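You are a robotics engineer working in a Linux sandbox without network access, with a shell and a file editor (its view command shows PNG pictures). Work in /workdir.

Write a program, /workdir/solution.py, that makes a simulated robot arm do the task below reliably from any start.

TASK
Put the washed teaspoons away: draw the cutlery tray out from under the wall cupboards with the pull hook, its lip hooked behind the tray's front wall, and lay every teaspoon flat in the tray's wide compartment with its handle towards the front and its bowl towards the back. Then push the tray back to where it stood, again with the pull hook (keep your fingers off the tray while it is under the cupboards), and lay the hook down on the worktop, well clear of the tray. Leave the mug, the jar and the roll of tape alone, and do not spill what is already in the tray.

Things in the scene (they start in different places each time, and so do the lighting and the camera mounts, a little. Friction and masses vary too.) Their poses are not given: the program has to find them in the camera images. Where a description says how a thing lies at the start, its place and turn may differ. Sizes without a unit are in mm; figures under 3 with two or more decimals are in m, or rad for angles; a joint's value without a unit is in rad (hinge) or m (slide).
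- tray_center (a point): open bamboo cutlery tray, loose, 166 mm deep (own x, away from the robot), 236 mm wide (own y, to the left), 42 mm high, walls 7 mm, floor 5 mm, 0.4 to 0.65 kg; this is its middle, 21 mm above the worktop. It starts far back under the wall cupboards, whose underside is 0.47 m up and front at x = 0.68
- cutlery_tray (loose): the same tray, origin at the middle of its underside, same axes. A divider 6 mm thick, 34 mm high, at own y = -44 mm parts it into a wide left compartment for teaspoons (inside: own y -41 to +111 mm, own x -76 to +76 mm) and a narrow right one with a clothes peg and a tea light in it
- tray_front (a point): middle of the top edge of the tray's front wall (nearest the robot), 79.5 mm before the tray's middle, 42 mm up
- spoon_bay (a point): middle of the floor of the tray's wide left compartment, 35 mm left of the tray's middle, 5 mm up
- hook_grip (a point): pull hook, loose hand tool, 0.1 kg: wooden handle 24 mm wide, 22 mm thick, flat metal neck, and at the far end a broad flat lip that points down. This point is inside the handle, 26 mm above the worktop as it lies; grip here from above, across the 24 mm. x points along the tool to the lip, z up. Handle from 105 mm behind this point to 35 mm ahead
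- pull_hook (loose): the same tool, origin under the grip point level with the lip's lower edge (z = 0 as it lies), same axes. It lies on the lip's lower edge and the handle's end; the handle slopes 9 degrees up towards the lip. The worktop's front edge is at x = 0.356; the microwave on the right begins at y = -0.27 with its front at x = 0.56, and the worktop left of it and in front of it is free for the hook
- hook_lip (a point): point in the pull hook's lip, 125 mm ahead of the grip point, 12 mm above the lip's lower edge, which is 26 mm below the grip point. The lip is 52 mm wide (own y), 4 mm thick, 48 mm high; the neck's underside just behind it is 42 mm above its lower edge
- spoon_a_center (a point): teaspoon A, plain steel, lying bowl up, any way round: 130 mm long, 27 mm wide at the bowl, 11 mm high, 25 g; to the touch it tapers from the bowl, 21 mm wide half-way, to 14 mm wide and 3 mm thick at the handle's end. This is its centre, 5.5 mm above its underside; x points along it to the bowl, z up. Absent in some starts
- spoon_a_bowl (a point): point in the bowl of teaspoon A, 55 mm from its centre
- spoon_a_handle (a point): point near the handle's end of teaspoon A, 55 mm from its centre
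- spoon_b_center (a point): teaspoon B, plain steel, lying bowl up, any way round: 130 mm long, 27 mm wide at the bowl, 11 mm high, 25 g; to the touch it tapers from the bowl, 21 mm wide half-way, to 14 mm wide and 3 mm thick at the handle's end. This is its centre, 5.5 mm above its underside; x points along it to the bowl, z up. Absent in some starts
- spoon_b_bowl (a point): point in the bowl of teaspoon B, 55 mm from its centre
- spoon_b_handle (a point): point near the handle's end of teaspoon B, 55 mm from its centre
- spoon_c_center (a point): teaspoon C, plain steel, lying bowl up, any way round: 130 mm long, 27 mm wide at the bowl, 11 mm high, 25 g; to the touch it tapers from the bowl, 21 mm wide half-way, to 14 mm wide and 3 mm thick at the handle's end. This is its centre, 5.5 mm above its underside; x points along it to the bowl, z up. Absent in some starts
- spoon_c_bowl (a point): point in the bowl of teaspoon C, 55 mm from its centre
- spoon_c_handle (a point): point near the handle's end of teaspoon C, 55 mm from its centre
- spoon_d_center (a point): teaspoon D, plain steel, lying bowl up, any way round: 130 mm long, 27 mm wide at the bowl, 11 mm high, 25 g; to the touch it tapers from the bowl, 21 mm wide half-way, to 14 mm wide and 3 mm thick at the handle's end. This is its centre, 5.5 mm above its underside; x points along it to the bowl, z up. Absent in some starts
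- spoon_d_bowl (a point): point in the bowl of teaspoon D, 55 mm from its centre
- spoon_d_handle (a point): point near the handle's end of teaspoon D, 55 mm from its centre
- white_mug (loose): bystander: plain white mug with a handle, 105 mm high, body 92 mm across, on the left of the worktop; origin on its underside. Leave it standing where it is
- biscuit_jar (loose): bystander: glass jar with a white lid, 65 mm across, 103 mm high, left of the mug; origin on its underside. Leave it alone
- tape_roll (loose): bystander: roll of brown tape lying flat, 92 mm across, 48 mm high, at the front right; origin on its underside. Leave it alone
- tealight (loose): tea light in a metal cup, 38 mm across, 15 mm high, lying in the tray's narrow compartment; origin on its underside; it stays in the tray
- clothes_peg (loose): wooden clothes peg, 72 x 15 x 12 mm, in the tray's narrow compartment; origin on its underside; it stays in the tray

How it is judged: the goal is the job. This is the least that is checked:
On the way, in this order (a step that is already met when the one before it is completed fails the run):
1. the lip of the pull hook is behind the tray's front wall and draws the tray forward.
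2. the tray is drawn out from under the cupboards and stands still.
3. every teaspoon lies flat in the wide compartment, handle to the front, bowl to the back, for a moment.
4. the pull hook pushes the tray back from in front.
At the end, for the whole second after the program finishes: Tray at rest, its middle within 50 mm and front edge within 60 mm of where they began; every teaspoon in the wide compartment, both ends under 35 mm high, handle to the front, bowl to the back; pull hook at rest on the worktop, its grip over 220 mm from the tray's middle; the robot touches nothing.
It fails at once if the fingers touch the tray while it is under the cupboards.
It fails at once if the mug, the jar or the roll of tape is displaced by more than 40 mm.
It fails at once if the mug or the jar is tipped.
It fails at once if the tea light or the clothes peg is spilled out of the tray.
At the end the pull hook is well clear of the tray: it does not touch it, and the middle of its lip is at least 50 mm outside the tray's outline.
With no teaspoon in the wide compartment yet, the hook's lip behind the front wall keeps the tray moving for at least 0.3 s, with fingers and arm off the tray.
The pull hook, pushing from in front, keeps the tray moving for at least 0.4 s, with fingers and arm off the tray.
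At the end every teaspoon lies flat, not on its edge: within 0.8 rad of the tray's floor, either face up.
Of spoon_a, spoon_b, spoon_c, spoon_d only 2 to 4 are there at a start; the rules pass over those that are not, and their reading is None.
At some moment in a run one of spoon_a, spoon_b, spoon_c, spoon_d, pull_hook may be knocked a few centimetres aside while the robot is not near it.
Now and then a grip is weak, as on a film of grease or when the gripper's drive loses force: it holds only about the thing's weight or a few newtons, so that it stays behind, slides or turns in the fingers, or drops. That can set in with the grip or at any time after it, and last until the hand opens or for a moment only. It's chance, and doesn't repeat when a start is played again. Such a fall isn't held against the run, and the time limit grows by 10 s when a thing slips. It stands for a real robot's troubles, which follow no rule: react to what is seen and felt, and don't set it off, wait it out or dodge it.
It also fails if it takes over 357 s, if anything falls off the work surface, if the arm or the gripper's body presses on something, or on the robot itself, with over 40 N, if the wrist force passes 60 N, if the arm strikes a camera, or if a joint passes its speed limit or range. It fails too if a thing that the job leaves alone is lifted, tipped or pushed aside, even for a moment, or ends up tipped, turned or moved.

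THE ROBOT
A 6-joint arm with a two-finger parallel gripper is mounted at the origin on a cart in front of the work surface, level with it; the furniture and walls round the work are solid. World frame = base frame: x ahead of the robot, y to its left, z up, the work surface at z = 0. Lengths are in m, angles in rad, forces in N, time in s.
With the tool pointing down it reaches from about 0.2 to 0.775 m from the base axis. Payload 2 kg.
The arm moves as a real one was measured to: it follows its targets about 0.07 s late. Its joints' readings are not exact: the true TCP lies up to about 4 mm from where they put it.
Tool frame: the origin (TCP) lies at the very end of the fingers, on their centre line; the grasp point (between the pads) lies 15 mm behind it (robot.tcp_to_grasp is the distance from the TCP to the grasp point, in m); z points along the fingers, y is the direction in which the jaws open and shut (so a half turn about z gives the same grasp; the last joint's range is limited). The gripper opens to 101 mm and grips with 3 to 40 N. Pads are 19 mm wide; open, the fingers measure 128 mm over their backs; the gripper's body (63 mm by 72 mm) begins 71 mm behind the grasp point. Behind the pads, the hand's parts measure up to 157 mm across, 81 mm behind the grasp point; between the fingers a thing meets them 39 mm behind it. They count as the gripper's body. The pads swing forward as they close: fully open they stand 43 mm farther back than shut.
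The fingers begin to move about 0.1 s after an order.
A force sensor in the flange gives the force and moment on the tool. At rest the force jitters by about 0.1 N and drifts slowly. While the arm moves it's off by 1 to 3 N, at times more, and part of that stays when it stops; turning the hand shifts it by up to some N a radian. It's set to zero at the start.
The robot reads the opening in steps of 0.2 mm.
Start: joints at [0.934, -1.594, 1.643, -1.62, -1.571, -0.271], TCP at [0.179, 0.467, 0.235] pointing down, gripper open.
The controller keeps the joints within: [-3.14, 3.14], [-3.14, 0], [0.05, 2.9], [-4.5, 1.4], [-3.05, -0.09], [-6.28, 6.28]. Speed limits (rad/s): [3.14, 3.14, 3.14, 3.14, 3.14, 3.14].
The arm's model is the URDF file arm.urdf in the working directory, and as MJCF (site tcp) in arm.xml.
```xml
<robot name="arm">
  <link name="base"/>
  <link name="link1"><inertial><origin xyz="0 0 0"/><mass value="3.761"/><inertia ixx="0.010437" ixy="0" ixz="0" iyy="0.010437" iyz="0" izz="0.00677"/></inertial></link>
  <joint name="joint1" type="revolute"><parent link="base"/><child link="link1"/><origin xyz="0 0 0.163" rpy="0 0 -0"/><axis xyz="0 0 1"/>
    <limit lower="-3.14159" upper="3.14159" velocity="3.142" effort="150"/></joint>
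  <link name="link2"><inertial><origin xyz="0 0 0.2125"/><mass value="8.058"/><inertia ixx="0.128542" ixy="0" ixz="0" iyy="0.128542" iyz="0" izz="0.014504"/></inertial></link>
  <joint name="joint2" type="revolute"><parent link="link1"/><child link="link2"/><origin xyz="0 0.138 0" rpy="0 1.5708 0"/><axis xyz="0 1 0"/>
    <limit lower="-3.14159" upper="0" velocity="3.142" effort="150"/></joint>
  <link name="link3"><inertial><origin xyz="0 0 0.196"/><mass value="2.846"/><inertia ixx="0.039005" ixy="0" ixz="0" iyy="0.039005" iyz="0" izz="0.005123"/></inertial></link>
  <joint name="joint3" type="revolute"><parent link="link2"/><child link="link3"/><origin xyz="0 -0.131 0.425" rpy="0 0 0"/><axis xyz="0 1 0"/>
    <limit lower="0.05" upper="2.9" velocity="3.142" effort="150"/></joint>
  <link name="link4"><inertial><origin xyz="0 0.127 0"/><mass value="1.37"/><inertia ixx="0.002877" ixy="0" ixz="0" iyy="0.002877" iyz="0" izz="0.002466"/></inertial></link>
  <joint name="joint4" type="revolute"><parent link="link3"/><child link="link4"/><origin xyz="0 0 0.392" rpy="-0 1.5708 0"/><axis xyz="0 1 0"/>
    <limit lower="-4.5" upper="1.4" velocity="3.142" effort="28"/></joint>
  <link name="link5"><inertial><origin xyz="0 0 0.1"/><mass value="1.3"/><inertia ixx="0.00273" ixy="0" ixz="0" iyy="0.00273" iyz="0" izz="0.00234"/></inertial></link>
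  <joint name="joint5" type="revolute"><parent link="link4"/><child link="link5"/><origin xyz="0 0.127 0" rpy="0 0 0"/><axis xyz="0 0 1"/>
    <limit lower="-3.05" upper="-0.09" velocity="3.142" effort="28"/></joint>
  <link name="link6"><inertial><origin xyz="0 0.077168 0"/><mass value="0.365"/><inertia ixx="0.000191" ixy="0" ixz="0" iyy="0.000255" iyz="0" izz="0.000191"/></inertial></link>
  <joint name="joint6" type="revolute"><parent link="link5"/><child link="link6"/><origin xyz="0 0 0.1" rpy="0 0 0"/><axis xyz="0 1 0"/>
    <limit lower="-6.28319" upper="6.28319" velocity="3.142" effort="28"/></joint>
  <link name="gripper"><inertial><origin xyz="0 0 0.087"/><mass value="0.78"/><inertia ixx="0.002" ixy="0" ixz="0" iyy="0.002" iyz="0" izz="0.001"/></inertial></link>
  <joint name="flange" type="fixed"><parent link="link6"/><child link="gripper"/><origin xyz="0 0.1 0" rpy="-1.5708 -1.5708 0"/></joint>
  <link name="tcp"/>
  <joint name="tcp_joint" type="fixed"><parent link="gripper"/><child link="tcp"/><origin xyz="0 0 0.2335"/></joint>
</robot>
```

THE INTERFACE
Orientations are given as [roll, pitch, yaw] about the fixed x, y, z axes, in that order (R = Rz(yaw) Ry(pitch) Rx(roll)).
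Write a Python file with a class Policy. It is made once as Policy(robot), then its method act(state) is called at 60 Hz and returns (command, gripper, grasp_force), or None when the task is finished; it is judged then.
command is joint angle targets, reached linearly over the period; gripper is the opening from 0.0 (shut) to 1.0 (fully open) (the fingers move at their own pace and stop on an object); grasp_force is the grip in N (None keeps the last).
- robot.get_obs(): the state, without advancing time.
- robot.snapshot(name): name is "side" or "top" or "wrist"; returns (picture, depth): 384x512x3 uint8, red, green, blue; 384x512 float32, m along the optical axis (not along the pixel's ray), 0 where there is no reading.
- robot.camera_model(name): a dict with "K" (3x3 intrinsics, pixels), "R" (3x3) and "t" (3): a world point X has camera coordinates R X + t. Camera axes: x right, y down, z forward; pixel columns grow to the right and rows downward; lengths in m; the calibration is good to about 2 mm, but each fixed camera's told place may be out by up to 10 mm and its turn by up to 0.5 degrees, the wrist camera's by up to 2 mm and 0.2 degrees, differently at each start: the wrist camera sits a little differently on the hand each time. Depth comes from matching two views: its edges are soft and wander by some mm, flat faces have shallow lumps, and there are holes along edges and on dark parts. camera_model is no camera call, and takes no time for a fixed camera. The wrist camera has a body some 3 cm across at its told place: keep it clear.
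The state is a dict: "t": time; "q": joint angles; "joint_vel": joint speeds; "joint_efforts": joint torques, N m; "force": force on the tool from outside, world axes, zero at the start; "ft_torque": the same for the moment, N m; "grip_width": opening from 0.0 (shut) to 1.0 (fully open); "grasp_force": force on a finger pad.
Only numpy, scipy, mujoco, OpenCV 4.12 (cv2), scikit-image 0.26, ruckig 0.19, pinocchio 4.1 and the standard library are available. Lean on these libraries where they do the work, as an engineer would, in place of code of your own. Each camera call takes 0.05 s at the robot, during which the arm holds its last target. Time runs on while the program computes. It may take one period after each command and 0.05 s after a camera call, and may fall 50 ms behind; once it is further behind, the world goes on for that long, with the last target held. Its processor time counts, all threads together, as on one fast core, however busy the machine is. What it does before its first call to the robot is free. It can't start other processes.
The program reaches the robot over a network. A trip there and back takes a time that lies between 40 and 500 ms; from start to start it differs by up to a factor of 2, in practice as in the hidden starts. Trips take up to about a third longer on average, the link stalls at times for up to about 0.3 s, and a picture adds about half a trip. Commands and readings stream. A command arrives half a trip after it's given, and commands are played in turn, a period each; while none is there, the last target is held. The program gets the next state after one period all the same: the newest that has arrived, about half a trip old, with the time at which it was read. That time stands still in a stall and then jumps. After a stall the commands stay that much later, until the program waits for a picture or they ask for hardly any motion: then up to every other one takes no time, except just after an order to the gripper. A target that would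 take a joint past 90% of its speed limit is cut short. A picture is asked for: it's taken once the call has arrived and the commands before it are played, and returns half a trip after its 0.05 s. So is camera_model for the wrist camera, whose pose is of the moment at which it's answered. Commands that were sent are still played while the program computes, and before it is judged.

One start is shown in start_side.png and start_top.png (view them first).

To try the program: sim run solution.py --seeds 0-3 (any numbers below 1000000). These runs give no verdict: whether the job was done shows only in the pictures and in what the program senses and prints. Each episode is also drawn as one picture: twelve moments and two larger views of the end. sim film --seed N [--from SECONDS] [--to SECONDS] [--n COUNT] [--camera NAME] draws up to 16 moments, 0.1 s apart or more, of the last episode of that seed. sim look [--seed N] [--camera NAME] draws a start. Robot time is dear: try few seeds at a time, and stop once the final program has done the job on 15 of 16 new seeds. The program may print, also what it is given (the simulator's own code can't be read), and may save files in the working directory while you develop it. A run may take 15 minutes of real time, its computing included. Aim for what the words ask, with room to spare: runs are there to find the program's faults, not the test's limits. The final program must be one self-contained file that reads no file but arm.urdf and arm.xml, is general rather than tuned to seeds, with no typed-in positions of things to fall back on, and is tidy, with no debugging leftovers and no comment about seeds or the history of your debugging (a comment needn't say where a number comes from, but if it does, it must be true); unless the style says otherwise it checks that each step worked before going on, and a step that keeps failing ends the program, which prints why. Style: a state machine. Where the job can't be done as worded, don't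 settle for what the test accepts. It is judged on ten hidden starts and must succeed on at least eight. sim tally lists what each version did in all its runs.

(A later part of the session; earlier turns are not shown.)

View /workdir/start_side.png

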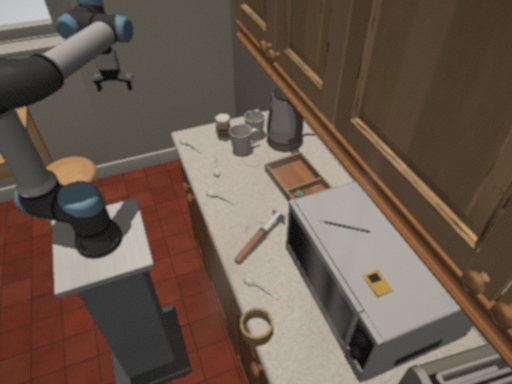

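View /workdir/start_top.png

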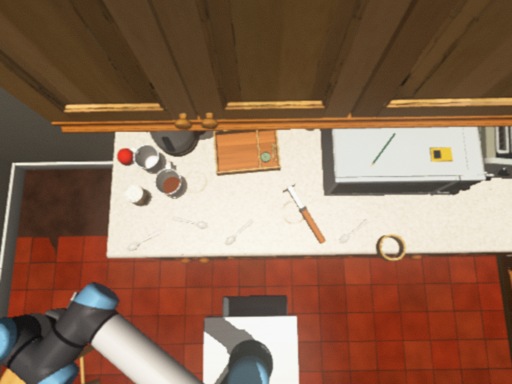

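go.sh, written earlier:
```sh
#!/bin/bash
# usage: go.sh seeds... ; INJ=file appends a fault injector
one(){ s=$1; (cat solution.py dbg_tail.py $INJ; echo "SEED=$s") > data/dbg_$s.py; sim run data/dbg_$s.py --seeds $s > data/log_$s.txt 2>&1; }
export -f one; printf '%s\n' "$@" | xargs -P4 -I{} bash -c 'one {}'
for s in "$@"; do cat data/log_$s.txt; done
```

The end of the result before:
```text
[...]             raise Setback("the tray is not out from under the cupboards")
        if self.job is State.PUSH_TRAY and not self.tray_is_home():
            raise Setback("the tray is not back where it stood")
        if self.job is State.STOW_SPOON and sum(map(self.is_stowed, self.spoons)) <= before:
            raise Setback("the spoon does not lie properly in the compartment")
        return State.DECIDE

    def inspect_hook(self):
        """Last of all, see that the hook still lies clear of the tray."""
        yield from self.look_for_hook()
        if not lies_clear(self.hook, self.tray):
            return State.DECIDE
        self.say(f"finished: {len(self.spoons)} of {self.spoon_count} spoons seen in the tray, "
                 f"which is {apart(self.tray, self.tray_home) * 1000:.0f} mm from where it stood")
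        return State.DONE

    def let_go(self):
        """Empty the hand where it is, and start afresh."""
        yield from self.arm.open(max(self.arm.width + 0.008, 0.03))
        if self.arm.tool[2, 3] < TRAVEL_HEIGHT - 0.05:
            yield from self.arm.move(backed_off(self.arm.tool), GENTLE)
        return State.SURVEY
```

```bash
cd /workdir && sed -n 372,780p solution.py
```

```bash
cd /workdir && sed -n 780,1160p solution.py
```

```bash
cd /workdir && cat go.sh dbg_tail.py off.py ed.py inj.py; sim film --seed 4000 --n 9 --from 0 --to 112 --camera top; sim film --seed 4000 --n 4 --from 66 --to 70 --camera wrist
```

```text
    return slope, offset, np.minimum(misfit, 0.006).mean()


def fit_hook(points, guess):
    """Slide and pitch a guess of the hook's pose on to points. Returns misfit and pose."""
    local = to_local(guess, points)
    local = local[box_distance(local, (0.01, 0, 0.015), (0.1, 0.005, 0.045)) < 0]
    if len(local) < 100:
        return np.inf, None
    x, z = side_profile(local, 0.12)
    if len(x) < 15:
        return np.inf, None
    fits = [(*fit_line(x, z - hook_top(x - shift)), shift) for shift in np.arange(-0.05, 0.06, 0.0015)]
    best = min(fit[2] for fit in fits)
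    slope, offset, misfit, shift = np.median([fit for fit in fits if fit[2] < best + 1e-5], axis=0)
    if misfit > 0.0015 or not x.min() + 0.005 < shift + FERRULE[1] < x.max() - 0.005:
        return np.inf, None
    return misfit, guess @ pose(shift, 0, offset + slope * shift, rise=np.arctan(slope))


def find_hook(scan, tray):
    """Find the wooden bar of the handle, then the end of it that carries the neck."""
    height = scan.points[:, 2]
    of_tray = (scan.wooden & (height < TRAY_HEIGHT + 0.004)
               & (box_distance(to_local(tray, scan.points)[:, :2], 0, TRAY_HALF) < 0.004))
    level = (height > 0.015) & (height < 0.1) & ~of_tray
    wood, steel = scan.points[level & scan.wooden], scan.points[level & ~scan.wooden]
    grid = cv2.morphologyEx(plan_view(wood), cv2.MORPH_CLOSE, disc(0.006))
    count, labels = cv2.connectedComponents(cv2.morphologyEx(grid, cv2.MORPH_OPEN, disc(0.014)))
    fits = [(np.inf, None)]
    for label in range(1, count):
        cells = GRID_ORIGIN + CELL * np.argwhere(labels == label)
        middle = cells.mean(axis=0)
        axes = np.linalg.svd(cells - middle, full_matrices=False)[2]
        length, width = np.ptp(cells @ axes.T, axis=0)
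        if not (0.06 < length < 0.16 and width < 0.04):
            continue
        top = np.median(wood[labels[cells_of(wood)] == label, 2])
        for heading in (axes[0], -axes[0]):
            grip = middle + (length / 2 - FERRULE[0]) * heading
            guess = pose(*grip, top - 0.004, np.arctan2(heading[1], heading[0]))
            neck = box_distance(to_local(guess, steel)[:, :2], (0.06, 0), (0.025, 0.008)) < 0
            if neck.sum() > 50:
                fits.append(fit_hook(scan.points[level], guess))
    hook = min(fits, key=lambda fit: fit[0])[1]
    if hook is None:
        return None
    x, y, z = to_local(hook, scan.points[level]).T
    ridge = (np.abs(x) < 0.1) & (np.abs(y) < 0.015) & (np.abs(z - hook_top(x)) < 0.002)
    slope, offset = np.polyfit(x[ridge], y[ridge], 1)
    return scan.grounded(hook @ pose(y=offset, yaw=np.arctan(slope)))


def spoon_parts(x, y):
    """Masks of the bowl's rim and of the handle; the bowl's bottom is too low to show."""
    return in_spoon_bowl(x, y) & ~in_spoon_bowl(x, y, -0.007), in_spoon_handle(x, y)


def spoon_template(x, y):
    bowl, handle = spoon_parts(x, y)
    surround = in_spoon(x, y, 0.009) & ~in_spoon(x, y, 0.004)
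    return 0.5 * bowl / bowl.sum() + 0.5 * handle / handle.sum() - 0.7 * surround / surround.sum()


def refine_spoon(points, spoon):
    """Centre a matched spoon on its points, and find how high and how steeply it lies.

    One that stands high or is partly hidden must look like a spoon from the side too, or else
    None is returned.
    """
    ends = np.array([[-SPOON_HALF_LENGTH, 0, 0], [SPOON_HALF_LENGTH, 0, 0]])
    in_sight = ~under_microwave(to_world(spoon, ends))
    for _ in range(3):
        local = to_local(spoon, points)
        local = local[in_spoon(local[:, 0], local[:, 1], 0.004)]
        if len(local) < 100 or not in_sight.any():
            return None
        slope, offset = np.polyfit(local[:, 0], local[:, 1], 1)
        shift = (np.percentile(local[:, 0], [0.3, 99.7]) - ends[:, 0])[in_sight].mean()
        spoon = spoon @ pose(np.clip(shift, -0.001, 0.001), offset, yaw=np.arctan(slope))
    x, z = side_profile(local, 0.06)
    if len(x) < (24 if in_sight.all() else 16):
        return None
    slope, offset, misfit = fit_line(x, z - spoon_top(x))
    if not in_sight.all() and (misfit > 0.0015 or z.max() < 0.008):
        return None
    if np.percentile(z, 90) < SPOON_HEIGHT + 0.002:
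        return spoon
    if z.max() > 0.025 and (len(x) < 29 or misfit > 0.003):
        return None
    return spoon @ pose(z=max(offset, 0.0), rise=np.arctan(slope))


def part_of_tray(points, tray):
    """Which points lie on the tray's floor or walls, whose colour is unsure in deep shade."""
    xy, z = to_local(tray, points)[:, :2], points[:, 2]
    blur = np.where(z > TRAY_FLOOR + SPOON_HEIGHT + 0.002, 0.005, 0.001)
    floor = (box_distance(xy, 0, TRAY_HALF) < 0) & (z < TRAY_FLOOR + 0.002)
    wall = (np.abs(rim_distance(xy)) < TRAY_WALL / 2 + blur) & (z < TRAY_HEIGHT + 0.002)
    divider = (box_distance(xy, (0, DIVIDER_Y), (TRAY_HALF[0], 0.003)) < blur) & (z < DIVIDER_HEIGHT + 0.002)
    return floor | wall | divider


def crosses_wall(spoon, tray):
    """Whether a supposed spoon would pass through one of the tray's walls."""
    spine = to_local(tray, to_world(spoon, block((-0.045, 0, 0.005), (0.045, 0, 0.005), CELL)))
    spine = spine[spine[:, 2] < 0.022, :2]
    in_divider = box_distance(spine, (0, DIVIDER_Y), (TRAY_HALF[0], CELL)) < 0
    return np.any(in_divider | (np.abs(rim_distance(spine)) < CELL))


def find_spoons(scan, tray, hook, bystanders):
    """Match the spoon's outline to whatever is raised, not wooden and not otherwise known."""
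    points = scan.points[~scan.wooden & (scan.points[:, 2] < 0.075)]
    points = points[(bystanders[cells_of(points)] == 0) & ~under_microwave(points)]
    points = points[box_distance(to_local(hook, points)[:, :2], (0.01, 0), (0.12, 0.02)) > 0]
    from_tray = box_distance(to_local(tray, points)[:, :2], 0, TRAY_HALF)
    points = points[~part_of_tray(points, tray) & ((from_tray < 0.03) | (points[:, 0] < CUPBOARD_X + 0.05))]
    hidden = under_microwave(GRID_ORIGIN + CELL * np.dstack(np.indices(GRID_SHAPE)))
    samples = block((-0.065, -0.014, 0), (0.065, 0.014, 0), CELL)
    parts = spoon_parts(samples[:, 0], samples[:, 1])
    beside_neck = box_distance(np.abs(samples[:, :2]), (0, 0.007), (0.016, 0.0025)) < 0
    yaws = np.linspace(-np.pi, np.pi, 72, endpoint=False)
    spoons = []
    for match in match_template(plan_view(points) + 0.6 * hidden, spoon_template, 0.076, yaws, 0.45):
        outline = to_world(match, samples)
        if not on_grid(outline).all():
            continue
        covered = (plan_view(points) + 0.6 * hidden)[cells_of(outline)]
        bowl, handle = (covered[part].mean() for part in parts)
        if min(bowl, handle) < 0.35 or bowl + handle < 1.15:
            continue
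        spoon = refine_spoon(points, match)
        if spoon is None or (spoon[2, 3] > 0.02 and covered[beside_neck].mean() > 0.35):
            continue
        if crosses_wall(spoon, tray):
            continue
        spoons.append(scan.grounded(spoon))
        local = to_local(spoon, points)
        points = points[~in_spoon(local[:, 0], local[:, 1], 0.001)]
    return spoons


def fit_held_spoon(points, guess, camera):
    """The pose of the spoon in the fingers, from the end that faces the camera."""
    side = np.sign(to_local(guess, camera[:3, 3])[0])
    local = to_local(guess, points)
    local = local[box_distance(local, (0, 0, 0.008), (0.1, 0.014, 0.024)) < 0]
    if len(local) < 100:
        return None
    shift = side * (np.percentile(side * local[:, 0], 99.7) - SPOON_HALF_LENGTH + 0.0015)
    x, z = side_profile(local - [shift, 0, 0], 0.06)
    if len(x) < 8:
        return None
    slope, offset, _ = fit_line(x, z - spoon_top(x))
    return guess @ pose(shift, 0, offset, rise=np.arctan(slope))


# ---------------------------------------------------------------------------------------------
# The arm. Methods that take time are generators, which yield once a control period.

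class Arm:
    def __init__(self, robot):
        self.robot = robot
        self.model = mujoco.MjModel.from_xml_path("arm.xml")
        self.data = mujoco.MjData(self.model)
        self.state = robot.get_obs()
        self.target = np.array(self.state["q"])
        self.opening, self.grip_force = MAX_OPENING, SPOON_FORCE
        self.least_width = 0.0
        self.forces = deque([np.zeros(3)], maxlen=4)
        self.force_zero = np.zeros(3)

        camera = robot.camera_model("wrist")
        world_in_camera = np.vstack([np.c_[camera["R"], camera["t"]], [0, 0, 0, 1]])
        self.mount = np.linalg.inv(world_in_camera @ self.tool)
        self.intrinsics = np.array(camera["K"])

    def sense(self, state):
        self.state = state
        self.forces.append(np.array(state["force"]))

    @property
    def command(self):
        return self.target, self.opening / MAX_OPENING, self.grip_force

    @property
    def tool(self):
        return self.forward(self.target)

    @property
    def camera(self):
        return self.tool @ self.mount

    @property
    def width(self):
        return self.state["grip_width"] * MAX_OPENING

    @property
    def force(self):
        return np.mean(self.forces, axis=0) - self.force_zero

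    def tare(self):
        self.force_zero = np.mean(self.forces, axis=0)

    def forward(self, q):
        self.data.qpos[:] = q
        mujoco.mj_kinematics(self.model, self.data)
        tcp = self.data.site("tcp")
        return np.vstack([np.c_[tcp.xmat.reshape(3, 3), tcp.xpos], [0, 0, 0, 1]])

    def inverse(self, goal, q):
        jacobian = np.zeros((6, 6))
        low, high = self.model.jnt_range.T
        for _ in range(20):
            tool = self.forward(q)
            turn = Rotation.from_matrix(goal[:3, :3] @ tool[:3, :3].T).as_rotvec()
            error = np.r_[goal[:3, 3] - tool[:3, 3], turn]
            if np.abs(error).max() < 1e-6 and np.all((q > low + 0.03) & (q < high - 0.03)):
                return q
            mujoco.mj_comPos(self.model, self.data)
            mujoco.mj_jacSite(self.model, self.data, jacobian[:3], jacobian[3:], 0)
            q = q + np.clip(np.linalg.lstsq(jacobian, error, rcond=1e-3)[0], -0.3, 0.3)
        raise Setback(f"{np.round(goal[:3, 3], 3)} is out of reach")

    def tick(self):
        """Let a period pass, watching for a collision and for the loss of what is held."""
        yield
        if np.linalg.norm(self.force) > FORCE_LIMIT:
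            yield from self.back_off()
            raise Setback("the hand ran into something")
        if self.width < self.least_width:
            self.least_width = 0.0
            raise Setback("it slipped out of the fingers")

    def back_off(self):
        """Take back the commands that ran past a contact, and give way to it a little."""
        q = np.array(self.state["q"])
        give = pose(*(0.005 * self.force / np.linalg.norm(self.force)))
        yield from self.retreat(self.inverse(give @ self.forward(q), q))
        self.tare()

    def retreat(self, q):
        """Return to nearby joint angles and let the readings catch up, whatever the force."""
        for target in np.linspace(self.target, q, 8 + int(RATE * np.abs(q - self.target).max())):
            self.target = target
            yield
        for _ in range(RATE):
            yield

    def wait(self, seconds):
        for _ in range(round(seconds * RATE)):
            yield from self.tick()

    def wait_until(self, condition, timeout=3.0):
        for _ in range(round(timeout * RATE)):
            if condition():
                return
            yield from self.tick()

    def settle(self):
        """Wait until the readings, which come late, show the arm at its target."""
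        yield from self.wait_until(lambda: np.abs(self.state["q"] - self.target).max() < 0.001)

    def move(self, goal, speed=FAST, unwind=False):
        """Move in a straight line with least jerk; unwind may turn the hand the long way."""
        start = self.tool
        turn = turn_between(start, goal)
        if unwind and abs(self.target[5] - turn) > 4.0:
            turn += 2 * np.pi * np.sign(self.target[5] - turn)
        shares = np.linspace(0, 1, 13)
        knots = [self.target]
        for share in shares[1:]:
            tool = blend(start, goal, share, turn) @ tool_pose(0, 0, 0)
            if wrist_of(tool)[0] > CUPBOARD_X - 0.07:
                raise Setback("the wrist would come too near the cupboards")
            knots.append(self.inverse(tool, knots[-1]))
        path = CubicSpline(shares, knots)
        length = np.linalg.norm(goal[:3, 3] - start[:3, 3])
        sweep = np.abs(path(shares, 1)).max()
        duration = max(1.875 * length / speed, 1.875 * sweep / JOINT_SPEED,
                       np.sqrt(5.8 * max(length, 0.2 * sweep) / ACCELERATION), 0.15)
        for u in np.linspace(0, 1, round(duration * RATE) + 1)[1:]:
            self.target = path(u ** 3 * (10 - 15 * u + 6 * u ** 2))
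            yield from self.tick()

    def rise(self):
        """Go up to the travel height, backing away from the cupboards and the microwave."""
        start = self.tool
        goal = clear_of_cupboards(no_lower_than(start, TRAVEL_HEIGHT))
        if goal[1, 3] < MICROWAVE_Y:
            goal[0, 3] = min(goal[0, 3], TRAVEL_X)
        if goal[0, 3] < start[0, 3]:
            yield from self.move(no_lower_than(start, SPOON_CARRY_Z), GENTLE)
        if goal[2, 3] - start[2, 3] > 0.01:
            yield from self.move(goal)

    def travel(self, goal):
        """Go to a pose over the things on the worktop, making big turns in the open."""
        yield from self.rise()
        far = apart(self.tool, goal) > 0.3 or abs(turn_between(self.tool, goal)) > 0.8
        if far and self.tool[0, 3] > TRAVEL_X + 0.07:
            yield from self.move(pose(TRAVEL_X - self.tool[0, 3]) @ self.tool)
        above = clear_of_cupboards(no_lower_than(goal, TRAVEL_HEIGHT))
        if far and goal[0, 3] > TRAVEL_X + 0.07:
            above[0, 3] = TRAVEL_X
        yield from self.move(above, unwind=far)
        if not np.allclose(above, goal):
            yield from self.move(goal)

    def open(self, opening):
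        self.opening, self.least_width = opening, 0.0
        yield from self.wait_until(lambda: abs(self.width - opening) < 0.0015)

    def grip(self, force, least_width, most_width):
        """Close the fingers, check what they stop on, and watch it from then on."""
        readings = []

        def stopped():
            readings.append((self.state["t"], self.width))
            earlier = [width for t, width in readings if t < self.state["t"] - 0.2]
            closed = self.state["grasp_force"] > 0.05 or self.width < start - 0.003
            return closed and earlier and abs(earlier[-1] - self.width) < 0.0003

        start = self.width
        self.opening, self.grip_force = 0.0, force
        yield from self.wait_until(stopped, 4.0)
        if not least_width < self.width < most_width:
            raise Setback(f"the fingers closed to {self.width * 1000:.0f} mm")
        self.least_width = least_width

    def touch_down(self, depth, force):
        """Creep down until the finger tips press with some force, and stay there."""
        yield from self.settle()
        yield from self.wait(0.3)
        self.tare()
        start = self.tool
        for drop in np.arange(0, depth, CREEP / RATE):
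            self.target = self.inverse(raised(start, -drop), self.target)
            yield
            if self.force[2] > force:
                yield from self.retreat(np.array(self.state["q"]))
                return
        raise Setback("the finger tips met nothing")

    def drag(self, shift):
        """Move sideways, keeping the finger tips lightly pressed on what is under them."""
        start, height = self.tool, 0.0
        for share in np.sin(np.linspace(0, np.pi / 2, 4 * RATE)) ** 2:
            height += np.clip(0.00005 * (self.force[2] - DRAG_FORCE), -CREEP, CREEP) / RATE
            self.target = self.inverse(pose(*(share * shift), height) @ start, self.target)
            yield from self.tick()

    def view(self):
        """Take a picture: points other than the hand's, and their ratio of blue to red."""
        yield from self.wait(0.2)
        picture, depth = self.robot.snapshot("wrist")
        self.sense(self.robot.get_obs())
        yield from self.wait(0.07)
        self.tare()
        rows, columns = np.indices(depth.shape)
        rays = np.dstack([columns, rows, np.ones_like(rows)]) @ np.linalg.inv(self.intrinsics).T
        local = to_world(self.mount, rays * depth[..., None])
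        x, y, z = np.moveaxis(local, -1, 0)
        fingers = (np.abs(x) < 0.014) & (np.abs(y) > self.width / 2 - 0.001) & (z < 0)
        hand = (depth > 0) & (fingers | ((x < 0.04) & (z < -0.055)))
        near_hand = cv2.dilate(hand.astype(np.uint8), np.ones((7, 7))) > 0
        square = np.ones((3, 3))
        jump = cv2.dilate(depth, square) - cv2.erode(np.where(depth > 0, depth, 9), square)
        good = (depth > 0) & (jump < 0.012) & ~near_hand
        colour = picture[good] + 1.0
        return to_world(self.tool, local[good]), colour[:, 2] / colour[:, 0]


# ---------------------------------------------------------------------------------------------
# The state machine. Each state is run by the method of its name, which returns the next state.

class State(Enum):
    SURVEY = auto()
    FEEL_WORKTOP = auto()
    DECIDE = auto()
    INSPECT_LANE = auto()
    GRASP_HOOK = auto()
    DRAW_TRAY = auto()
    PUSH_TRAY = auto()
    PARK_HOOK = auto()
    GRASP_SPOON = auto()
    DRAG_SPOON = auto()
    STOW_SPOON = auto()
    SET_SPOON_ASIDE = auto()
    INSPECT_TRAY = auto()
    INSPECT_HOOK = auto()
    LET_GO = auto()
    DONE = auto()


# Where a setback leads while the thing is still in the fingers; any other leads to LET_GO.
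PUT_DOWN = {State.DRAW_TRAY: State.PARK_HOOK, State.PUSH_TRAY: State.PARK_HOOK,
            State.STOW_SPOON: State.SET_SPOON_ASIDE}

# A grasp that is not handy only serves to move the thing to where it can be grasped better.
Grasp = namedtuple("Grasp", "cost tool opening handy")
Drag = namedtuple("Drag", "cost tool opening shift")


def survey_pose(y):
    """The pose from which the camera sees the front part of the worktop around y."""
    return tool_pose(WORKTOP_EDGE_X + 0.07, y, 0.19, 0.35)
```

```text


def hook_on_tray(lip_x, lip_height):
    """The hook's pose in the tray's frame, given where the lower edge of its lip is."""
    return pose(lip_x - HOOK_LIP_X, 0, lip_height + HOOK_GRIP_Z)


def backed_off(tool):
    return tool @ pose(z=-0.05)


def viewpoint(tool):
    """The pose from which the camera looks at what a tool pose would grasp."""
    return clear_of_cupboards(tool @ pose(-0.008, 0, -0.14))


def best_grasp(grasps, obstacles):
    """The grasp of least cost, counting want of room as a cost, or None if none has room."""
    obstacles = obstacles[np.linalg.norm(obstacles[:, :2] - grasps[0].tool[:2, 3], axis=1) < 0.35]
    best, best_cost = None, np.inf
    for grasp in sorted(grasps, key=lambda grasp: grasp.cost):
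        if grasp.cost >= best_cost:
            break
        room = min(AMPLE_ROOM, np.linalg.norm(wrist_of(grasp.tool) - SHOULDER) - FOLDED_REACH)
        for tool in (grasp.tool, backed_off(grasp.tool), viewpoint(grasp.tool), raised(grasp.tool, 0.05)):
            if room > LEAST_ROOM:
                room = min(room, hand_clearance(tool, grasp.opening, obstacles))
        cost = grasp.cost + 400 * (AMPLE_ROOM - room)
        if room > LEAST_ROOM and cost < best_cost:
            best, best_cost = grasp, cost
    return best


def room_at(places, shape, obstacles, ample):
    """The room, up to ample, that a shape has from obstacles at each place."""
    low = obstacles[obstacles[:, 2] < MICROWAVE_Z]
    tree = cKDTree(thinned(low * [1, 1, 0], 0.005)[:, :2])
    outline = thinned(shape * [1, 1, 0], 0.008)
    xy = np.array([to_world(place, outline)[:, :2] for place in places])
    return np.minimum(tree.query(xy, distance_upper_bound=ample)[0].min(axis=1), ample)


def drawn_place(tray, obstacles):
    """Where to draw the tray to: straight out, or as little aslant as passes the obstacles."""
    def room(place):
        way = (blend(tray, place, share, turn_between(tray, place)) for share in np.linspace(0.2, 1, 12))
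        least = min(box_distance(to_local(step, obstacles)[:, :2], 0, TRAY_HALF).min() for step in way)
        return min(least, 0.02)

    x, y, z = tray[:3, 3]
    y -= (x - TRAY_OUT_X) * np.tan(yaw_of(tray) / 2)
    best = max((pose(TRAY_OUT_X, y + slant * (x - TRAY_OUT_X), z) for slant in np.linspace(-0.3, 0.3, 13)),
               key=lambda place: room(place) - 0.1 * abs(place[1, 3] - y))
    if room(best) < -0.002:
        raise Setback("something that is to be left alone stands in the tray's way")
    return best


def lies_clear(hook, tray):
    """Whether the hook rests on the worktop, well clear of the tray."""
    lip = to_local(tray, to_world(hook, np.array([HOOK_LIP_X, 0, 0])))
    return (box_distance(lip[:2], 0, TRAY_HALF) > 0.06 and apart(hook, tray) > 0.24
            and abs(rise_of(hook)) < 0.08)


class Policy:
    def __init__(self, robot):
        self.arm = Arm(robot)
        self.tcp_to_grasp = robot.tcp_to_grasp
        self.calibrated = False         # the camera's heights agree with the sense of touch
        self.fixtures = None            # points of everything that is to be left alone
        self.bystanders = None          # plan view of the same
        self.tray = self.tray_home = self.tray_out = self.hook = None
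        self.spoons, self.spoon_count = [], 0
        self.surveyed = False           # no spoon has been handled since the last survey
        self.spoon = None               # the spoon to be grasped
        self.job = None                 # the state that follows the grasp
        self.in_hand = None             # the held thing's pose in the tool frame
        self.steps = self.run()

    def act(self, state):
        self.arm.sense(state)
        try:
            next(self.steps)
        except StopIteration:
            return None
        return self.arm.command

    def say(self, message):
        print(f"{self.arm.state['t']:5.1f} s  {message}")

    def run(self):
        state, visits, setbacks = State.SURVEY, Counter(), Counter()
        while state is not State.DONE:
            visits[state] += 1
            if visits[State.DECIDE] > MAX_DECISIONS:
                self.say("giving up, as the same jobs keep coming round without progress")
                return
            try:
                following = yield from getattr(self, state.name.lower())()
            except Setback as setback:
                setbacks[state] += 1
                self.say(f"{state.name} failed: {setback}")
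                if setbacks[state] > MAX_SETBACKS:
                    self.say(f"giving up, as {state.name} keeps failing")
                    return
                holding = self.arm.least_width > 0
                following = self.job = PUT_DOWN.get(state, State.LET_GO) if holding else State.LET_GO
            state = following

    # What is known

    def is_on_tray(self, spoon):
        return box_distance(to_local(self.tray, spoon[:3, 3])[:2], 0, TRAY_HALF) < 0

    def is_stowed(self, spoon):
        local = np.linalg.inv(self.tray) @ spoon
        ends = to_world(local, np.array([[-0.058, 0, 0.0055], [0.058, 0, 0.0055]]))
        return (box_distance(ends[:, :2], BAY_CENTRE, BAY_HALF).max() < 0
                and ends[:, 2].max() < 0.026 and abs(yaw_of(local)) < 0.4)

    def tray_is_out(self):
        return to_world(self.tray, TRAY_SHAPE)[:, 0].max() < CUPBOARD_X - 0.002

    def tray_is_home(self):
        return (apart(self.tray, self.tray_home) < 0.022
                and abs(turn_between(self.tray, self.tray_home)) < 0.2)

    def hook_bars_tray(self):
        """Whether the hook lies in the tray or before it, where the spoons are brought in."""
        local = to_local(self.tray, to_world(self.hook, HOOK_SHAPE))
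        return np.any(np.abs(local[:, 1] - BAY_CENTRE[1]) < BAY_HALF[1] + 0.05)

    def tray_lane(self):
        """Points of the tray along its way in and out."""
        turn = turn_between(self.tray, self.tray_out)
        return np.vstack([to_world(blend(self.tray, self.tray_out, share, turn), TRAY_SHAPE)
                          for share in (0, 0.5, 1)] + [to_world(self.tray_home, TRAY_SHAPE)])

    def spoon_points(self, but=None):
        return [to_world(spoon, SPOON_SHAPE) for spoon in self.spoons if spoon is not but]

    def solids(self):
        return np.vstack([self.fixtures, to_world(self.tray, TRAY_SHAPE)])

    def obstacles(self, but=None):
        return np.vstack([self.solids(), to_world(self.hook, HOOK_SHAPE), *self.spoon_points(but)])

    # Planning

    def spoons_in_lane(self):
        """The spoons that the tray would meet, or leave without room for a finger."""
        needed = np.vstack([SPOON_SHAPE, block((-0.02, -0.036, 0), (0.02, 0.036, 0))])
        lane = cKDTree(self.tray_lane()[:, :2])
        return [spoon for spoon in self.spoons if not self.is_on_tray(spoon)
                and lane.query(to_world(spoon, needed)[:, :2], distance_upper_bound=0.012)[0].min() < 0.012]

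    def plan_spoon_grasp(self, spoon):
        grasps = []
        for shift, lean, opening, flipped in product(
                (0, -0.012, 0.012, -0.026, 0.026, 0.037, -0.042, -0.058),
                (SPOON_LEAN, 0.4, 0.6, -0.15, -0.4), (SPOON_OPENING, 0.033), (False, True)):
            slant = lean + rise_of(spoon)
            tips = 0.001 + PAD_HALF_WIDTH * abs(np.sin(lean)) - tip_setback(0.02)
            tool = spoon @ tool_pose(SPOON_BALANCE_X + shift, 0, tips, lean, flipped)
            handy = 0 < lean < 0.5 and abs(shift) < 0.03
            cost = (60 * abs(shift) + 3 * abs(slant - SPOON_LEAN) + 80 * (SPOON_OPENING - opening)
                    + 0.1 * abs(turn_between(self.arm.tool, tool)) + 0.5 * flipped + 2 * (not handy))
            grasps.append(Grasp(cost, tool, opening, handy))
        return best_grasp(grasps, self.obstacles(but=spoon))

    def plan_drag(self, spoon):
        """Where to press the shut fingers on a spoon and which way to drag it, or None."""
        if self.is_on_tray(spoon):
            return None
        obstacles, drags = self.obstacles(but=spoon), []
        for heading in yaw_of(spoon) + np.radians([45, 70, 90, 110, 135, -45, -70, -90, -110, -135]):
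            away = -DRAG_LENGTH * np.array([np.cos(heading), np.sin(heading)])
            way = [pose(*(share * away)) @ spoon for share in (0, 0.3, 0.6, 1)]
            room = room_at(way, SPOON_SHAPE, obstacles, 0.05)
            before, after = to_world(spoon, SPOON_SHAPE), to_world(way[-1], SPOON_SHAPE)
            nears_edge = (after[:, 0].min() < WORKTOP_EDGE_X + 0.01
                          or after[:, 1].max() > max(before[:, 1].max(), SEARCH_Y))
            if nears_edge or room[1:].min() < room[0] - 0.002 or room[-1] < room[0] + 0.012:
                continue
            for x, lean, flipped in product((SPOON_BALANCE_X, -0.015, 0.035), (0, 0.4, 0.65), (False, True)):
                top = to_world(spoon, np.array([x, 0, SPOON_HEIGHT]))
                lowest_edge = pose(PAD_HALF_WIDTH if lean else 0.0)
                tool = pose(*top, heading, lean) @ lowest_edge @ tool_pose(0, 0, 0, flipped=flipped)
                cost = 30 * abs(x - SPOON_BALANCE_X) + lean + flipped - 60 * room[-1]
                drags.append(Drag(cost, tool, 0.0, away))
        return best_grasp(drags, obstacles) if drags else None

    def way_out(self, spoon, grasp):
        """The shift along the worktop after which a spoon can be lifted, or None if it needs none."""
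        outline = to_world(spoon, SPOON_SHAPE)
        if under_microwave(outline).any():
            return pose(MICROWAVE_X - 0.015 - outline[:, 0].max())
        if self.is_on_tray(spoon) or room_at([spoon], SPOON_SHAPE, self.fixtures, 0.02)[0] > 0.008:
            return None
        obstacles = self.obstacles(but=spoon)
        steps = [pose(0.012 * np.cos(a), 0.012 * np.sin(a)) for a in np.arange(16) * np.pi / 8]
        steps = [step for step in steps
                 if hand_clearance(step @ step @ grasp.tool, self.arm.width, obstacles) > LEAST_ROOM]
        if not steps:
            return None
        shifts = [step @ step for step in steps]
        return shifts[np.argmax(room_at(steps @ spoon, SPOON_SHAPE, obstacles, 0.03)
                                + room_at(shifts @ spoon, SPOON_SHAPE, obstacles, 0.03))]

    def plan_hook_grasp(self):
        """A deep grasp is preferred: a hook that slips down then stays between the pads."""
        grasps = []
        for shift, lean, opening, extra_depth in product(
                (0, -0.012, 0.012, -0.024, -0.036, -0.05), (HOOK_LEAN, 0.45),
                (HOOK_OPENING, 0.036), (0.005, -0.002)):
            tool = (self.hook @ tool_pose(shift, 0, HOOK_SLOPE * shift, lean)
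                    @ pose(z=self.tcp_to_grasp + extra_depth))
            cost = 60 * abs(shift) + 3 * lean + 60 * (HOOK_OPENING - opening) - 100 * extra_depth
            grasps.append(Grasp(cost, self.over_worktop(tool), opening, abs(shift) < 0.02))
        return best_grasp(grasps, np.vstack([self.solids(), *self.spoon_points()]))

    def free_place(self, yaws):
        """A pose on the worktop, near if possible, where a spoon has plenty of room."""
        xs, ys = WORKTOP_EDGE_X + np.arange(0.07, 0.16, 0.02), np.arange(-SEARCH_Y, SEARCH_Y, 0.02)
        places = [pose(x, y, self.tray[2, 3], yaw) for x, y, yaw in product(xs, ys, yaws)]
        places = [place for place in places
                  if to_world(place, SPOON_SHAPE)[:, 0].min() > WORKTOP_EDGE_X + 0.02]
        taken = np.vstack([self.obstacles(), self.tray_lane(), to_world(self.parking_place(), HOOK_SHAPE)])
        room = room_at(places, SPOON_SHAPE, taken, 0.07)
        here = self.arm.tool
        return places[np.argmax(room - [0.01 * apart(place, here) for place in places])]

    def parking_place(self):
        """A pose for the hook between the tray's lane and the microwave, back from the edge."""
        inside_edge = WORKTOP_EDGE_X - HOOK_TAIL + 0.04
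        places = [pose(inside_edge + x, MICROWAVE_Y + y, self.tray[2, 3] + HOOK_GRIP_Z)
                  for x, y in product((0, -0.025, -0.045, 0.035), np.arange(0.045, 0.18, 0.005))]
        room = room_at(places, HOOK_SHAPE, np.vstack([self.fixtures, self.tray_lane()]), 0.06)
        spoon_room = room_at(places, HOOK_SHAPE, np.vstack([self.solids(), *self.spoon_points()]), 0.035)
        fit = (room > 0.008) & [lies_clear(place @ pose(0.015), self.tray_home) for place in places]
        return places[np.argmax(fit + room + spoon_room
                                - [0.2 * abs(place[0, 3] - inside_edge) for place in places])]

    def low_route(self, goal):
        """Waypoints that take the held hook round the tray to a goal at its height, or None."""
        start = raised(self.held, goal[2, 3] - self.held[2, 3])
        dx, dy = start[:2, 3] - goal[:2, 3]
        for corners in ([], [pose(y=dy) @ goal], [pose(x=dx) @ goal]):
            route = [start, *corners, goal]
            way = [blend(a, b, share, turn_between(a, b))
                   for a, b in zip(route, route[1:]) for share in np.linspace(0, 1, 15)]
            if room_at(way, HOOK_SHAPE, self.solids(), 0.01).min() > 0.005:
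                return route
        return None

    def free_slot(self):
        """The place in the wide compartment that is farthest from the spoons already there."""
        count = np.clip(self.spoon_count, 2, 4)
        half_span = min(SLOT_SPAN, SLOT_PITCH * (count - 1)) / 2
        slots = [self.tray @ pose(0, SLOT_MIDDLE + y, TRAY_FLOOR)
                 for y in np.linspace(-half_span, half_span, count)]
        stowed = [spoon for spoon in self.spoons if self.is_stowed(spoon)]
        return max(slots, key=lambda slot: min((apart(slot, spoon) for spoon in stowed), default=0))

    # Looking and carrying

    def scan(self):
        points, blueness = yield from self.arm.view()
        return Scan.from_view(points, blueness)

    def scan_tray(self, expected):
        lean = np.interp(expected[0, 3], [TRAY_OUT_X, TRAY_OUT_X + 0.18], [0.35, 0.68])
        yield from self.arm.travel(tool_pose(*expected[:2, 3], 0.02, lean) @ pose(0, 0, -0.18))
        yield from self.arm.open(MAX_OPENING)
        scan = yield from self.scan()
        tray = find_tray(scan)
        if tray is None:
            raise Setback("the tray is not where it was expected")
        self.tray = tray
        return scan

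    def spoons_in(self, scan):
        """The spoons in a scan. The hook is sought first, lest its neck be taken for one."""
        hook = find_hook(scan, self.tray)
        if hook is not None:
            self.hook = hook
        return find_spoons(scan, self.tray, self.hook, self.bystanders)

    def update_spoons(self, seen):
        """Pair sightings with the known spoons; returns the indices of those seen again."""
        distances = np.reshape([[apart(old, new) for new in seen] for old in self.spoons],
                               (len(self.spoons), len(seen)))
        pairs = {old: new for old, new in zip(*linear_sum_assignment(np.minimum(distances, 0.09)))
                 if distances[old, new] < 0.09}
        self.spoons = ([seen[pairs[i]] if i in pairs else old for i, old in enumerate(self.spoons)]
                       + [new for i, new in enumerate(seen) if i not in pairs.values()])
        return set(pairs)

    def look_for_spoon(self, expected):
        """Look again at a known spoon, and return its pose.

        If it is not seen from here, the open hand is taken to a wider view and back.
        """
        index = [spoon is expected for spoon in self.spoons].index(True)
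        if index not in self.update_spoons(self.spoons_in((yield from self.scan()))):
            here, opening = self.arm.tool, self.arm.opening
            x, y = expected[:2, 3]
            ahead = np.clip(x - 0.48, 0, 0.12) if y > MICROWAVE_Y + 0.12 else 0.0
            yield from self.arm.travel(pose(ahead) @ survey_pose(y))
            yield from self.arm.open(MAX_OPENING)
            if index not in self.update_spoons(self.spoons_in((yield from self.scan()))):
                raise Setback("the spoon is not where it was expected")
            yield from self.arm.open(opening)
            yield from self.arm.travel(here)
        return self.spoons[index]

    def aim_at_spoon(self, plan):
        """Plan for the chosen spoon and look from close by, until the two agree."""
        grasp = plan(self.spoon)
        for _ in range(3):
            self.arm.opening = grasp.opening or SPOON_OPENING
            yield from self.arm.travel(viewpoint(grasp.tool))
            expected = self.spoon
            self.spoon = yield from self.look_for_spoon(expected)
            grasp = plan(self.spoon)
            if grasp is None or (apart(self.spoon, expected) < 0.012
                                 and abs(turn_between(self.arm.tool, grasp.tool)) < 0.5):
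                return grasp
        raise Setback("the spoon is seen in a different place each time")

    def look_for_hook(self):
        above = pose(*self.hook[:3, 3], yaw_of(self.hook)) @ tool_pose(-0.025, 0, 0.01, HOOK_LEAN + 0.1)
        self.arm.opening = HOOK_OPENING
        yield from self.arm.travel(viewpoint(above))
        hook = find_hook((yield from self.scan()), self.tray)
        if hook is None:
            raise Setback("the hook is not where it was expected")
        self.hook = hook

    @property
    def held(self):
        return self.arm.tool @ self.in_hand

    def over_worktop(self, tool):
        """A tool pose, raised if need be to keep the finger tips off the worktop."""
        return no_lower_than(tool, self.tray[2, 3] + 0.002 + PAD_HALF_WIDTH * abs(tool[2, 0]))

    def tool_for(self, goal):
        """The tool pose that brings the held thing to a pose."""
        return self.over_worktop(goal @ np.linalg.inv(self.in_hand))

    def carry(self, goal, speed=GENTLE):
        yield from self.arm.move(self.tool_for(goal), speed)

    def update_hold(self, seen, most_slide, most_turn):
        """Take over the held thing's pose as seen, and object if it has moved too far."""
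        if seen is None:
            raise Setback("it is not seen where it was gripped")
        change = np.linalg.inv(self.held) @ seen
        self.in_hand = np.linalg.inv(self.arm.tool) @ seen
        slide = np.linalg.norm(change[:3, 3])
        if slide > most_slide or change[2, 3] < -0.006 or abs(rise_of(change)) > most_turn:
            raise Setback(f"it slid {slide * 1000:.0f} mm and turned "
                          f"{np.degrees(rise_of(change)):.0f} degrees in the fingers")

    def check_held_hook(self, most_slide=0.012, most_turn=0.1):
        points, _ = yield from self.arm.view()
        self.update_hold(fit_hook(points[points[:, 2] > 0.018], self.held)[1], most_slide, most_turn)

    def check_held_spoon(self):
        points, blueness = yield from self.arm.view()
        steel = points[(blueness > 0.62) & (points[:, 2] > self.tray[2, 3] + TRAY_HEIGHT + 0.006)]
        steel = steel[~under_microwave(steel)]
        self.update_hold(fit_held_spoon(steel, self.held, self.arm.camera), 0.015, 0.2)

    def bring_hook(self, goal):
        """Carry the hook to a pose, or to just above it.

        It stays low where the way is free, so that it has not far to fall.
        """
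```

```text
#!/bin/bash
# usage: go.sh seeds... ; INJ=file appends a fault injector
one(){ s=$1; rm -rf data/r$s; (cat solution.py dbg_tail.py $INJ; echo "SEED=$s") > data/dbg_$s.py; sim run data/dbg_$s.py --seeds $s > data/log_$s.txt 2>&1; }
export -f one; printf '%s\n' "$@" | xargs -P4 -I{} bash -c 'one {}'
for s in "$@"; do cat data/log_$s.txt; done

# ---- development harness (appended to a copy of the solution)
import pickle, os
np.set_printoptions(precision=4,suppress=True,linewidth=200)
def P(f): return None if f is None else '(%.1f %.1f %.1f y%.1f r%.1f)'%(*(f[:3,3]*1e3),np.degrees(yaw_of(f)),np.degrees(rise_of(f)))
_Base=Policy
class Policy(_Base):
    def __init__(s,robot):
        s.shots=[]; s.trace=[]; s.fmax=0
        class R:
            tcp_to_grasp=robot.tcp_to_grasp
            def get_obs(_): return robot.get_obs()
            def camera_model(_,n): return robot.camera_model(n)
            def snapshot(_,n):
                im,d=robot.snapshot(n); s.shots.append(dict(t=s.arm.state['t'],st=s.cur,im=im,d=d,tool=s.arm.tool,w=s.arm.width,mount=s.arm.mount,K=s.arm.intrinsics,tray=s.tray,hook=s.hook,by=s.bystanders,ih=s.in_hand,fx=s.fixtures,sp=list(s.spoons))); return im,d
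        _Base.__init__(s,R())
        for st in State:
            if st is not State.DONE: setattr(s,st.name.lower(),s.wrapstate(st,getattr(s,st.name.lower())))
    def wrapstate(s,st,f):
        def g():
            s.cur=st.name; s.fmax=0; s.t0=s.arm.state['t']
            r=yield from f()
            x=''
            if st is State.SURVEY: x=f'tray {P(s.tray)} hook {P(s.hook)} spoons '+' '.join(map(P,s.spoons))
            if st is State.INSPECT_TRAY: x=f'tray {P(s.tray)} in: '+' '.join(P(np.linalg.inv(s.tray)@p) for p in s.spoons if apart(p,s.tray)<.12)+f' n={len(s.spoons)}'
            if st is State.FEEL_WORKTOP: x='%.1f'%(s.arm.mount[2,3]*1e3+174.3)
            if st is State.PARK_HOOK: x=P(s.hook)
            if 'GRASP' in st.name: x='w=%.1f f=%.1f '%(s.arm.width*1e3,s.arm.state['grasp_force'])+P(np.linalg.inv(s.in_hand))
            if st is not State.DECIDE: s.say(f'{st.name} F{s.fmax:.0f} {x} {" ".join(s.holds)}')
            s.holds=[]
            return r
        s.holds=[]
        return g
    def update_hold(s,seen,*a):
        if seen is not None:
            c=np.linalg.inv(s.held)@seen; s.holds.append('[%.1f %.1f r%.1f]'%(c[0,3]*1e3,c[2,3]*1e3,np.degrees(rise_of(c))))
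        return _Base.update_hold(s,seen,*a)
    def act(s,st):
        try: r=_Base.act(s,st)
        except Exception:
            import traceback; print(traceback.format_exc()); r=None
        s.fmax=max(s.fmax,np.linalg.norm(s.arm.force))
        s.trace.append([st['t'],*s.arm.force,s.arm.width,st['grasp_force'],*st['q'],*st['ft_torque']])
        if r is None:
            os.makedirs(f'data/r{SEED}',exist_ok=True); np.save(f'data/r{SEED}/trace.npy',np.array(s.trace))
            for i,o in enumerate(s.shots): pickle.dump(o,open(f'data/r{SEED}/{i:03d}.pkl','wb'))
        else: r=inject(s,r)
        return r
def inject(s,r): return r
import pickle,glob,sys
from solution import *
np.set_printoptions(precision=4,suppress=True,linewidth=200)
def P(f): return None if f is None else '(%.1f %.1f %.1f y%.1f r%.1f)'%(*(f[:3,3]*1e3),np.degrees(yaw_of(f)),np.degrees(rise_of(f)))
def load(s): return [pickle.load(open(f,'rb')) for f in sorted(glob.glob(f'data/r{s}/*.pkl'))]
def view(o):
    class A:
        tool=o['tool'];mount=o['mount'];intrinsics=o['K'];width=o['w']
        def wait(s,t): return []
        def snapshot(s,n): return o['im'],o['d']
        def get_obs(s): pass
        def sense(s,x): pass
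        def tare(s): pass
    a=A(); a.robot=a
    try: next(Arm.view(a))
    except StopIteration as e: return e.value
def scan(o): return Scan.from_view(*view(o))
def sheet(os_,n=4):
    ims=[]
    for o in os_:
        i=o['im'][...,::-1].copy(); cv2.putText(i,'%.1f %s'%(o['t'],o['st']),(5,375),0,.6,(0,255,0),2); ims.append(i)
    while len(ims)%n: ims.append(0*ims[0])
    cv2.imwrite('m.png',np.vstack([np.hstack(ims[i:i+n]) for i in range(0,len(ims),n)]))
if __name__=='__main__':
    sheet([o for o in load(sys.argv[1]) if float(sys.argv[2])<=o['t']<=float(sys.argv[3])])
_m=mujoco.MjModel.from_xml_path('arm.xml');_d=mujoco.MjData(_m)
def show(s,a,b,n,lim=0):
  T=np.load(f'data/r{s}/trace.npy')
  for r in T[(T[:,0]>a)&(T[:,0]<b)&(np.linalg.norm(T[:,1:4],axis=1)>lim)][::n]:
    _d.qpos[:]=r[6:12];mujoco.mj_kinematics(_m,_d);print(r[:6],_d.site_xpos[0])
def edit(*pairs,f='solution.py'):
    s=open(f).read()
    for a,b in zip(pairs[::2],pairs[1::2]):
        if isinstance(a,tuple):
            i=s.index(a[0]); j=s.index(a[1],i); s=s[:i]+b+s[j:]
        else:
            assert s.count(a)==1,(s.count(a),a); s=s.replace(a,b)
    open(f,'w').write(s)

if 1:
    _dp=drawn_place
    def drawn_place(t,o): return _dp(t,o[o[:,1]<-.2]) @ pose(y=-.04) if SEED==3004 else _dp(t,o)
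picture: /workdir/pics/part_42_4000.png
picture: /workdir/pics/part_43_4000.png
```

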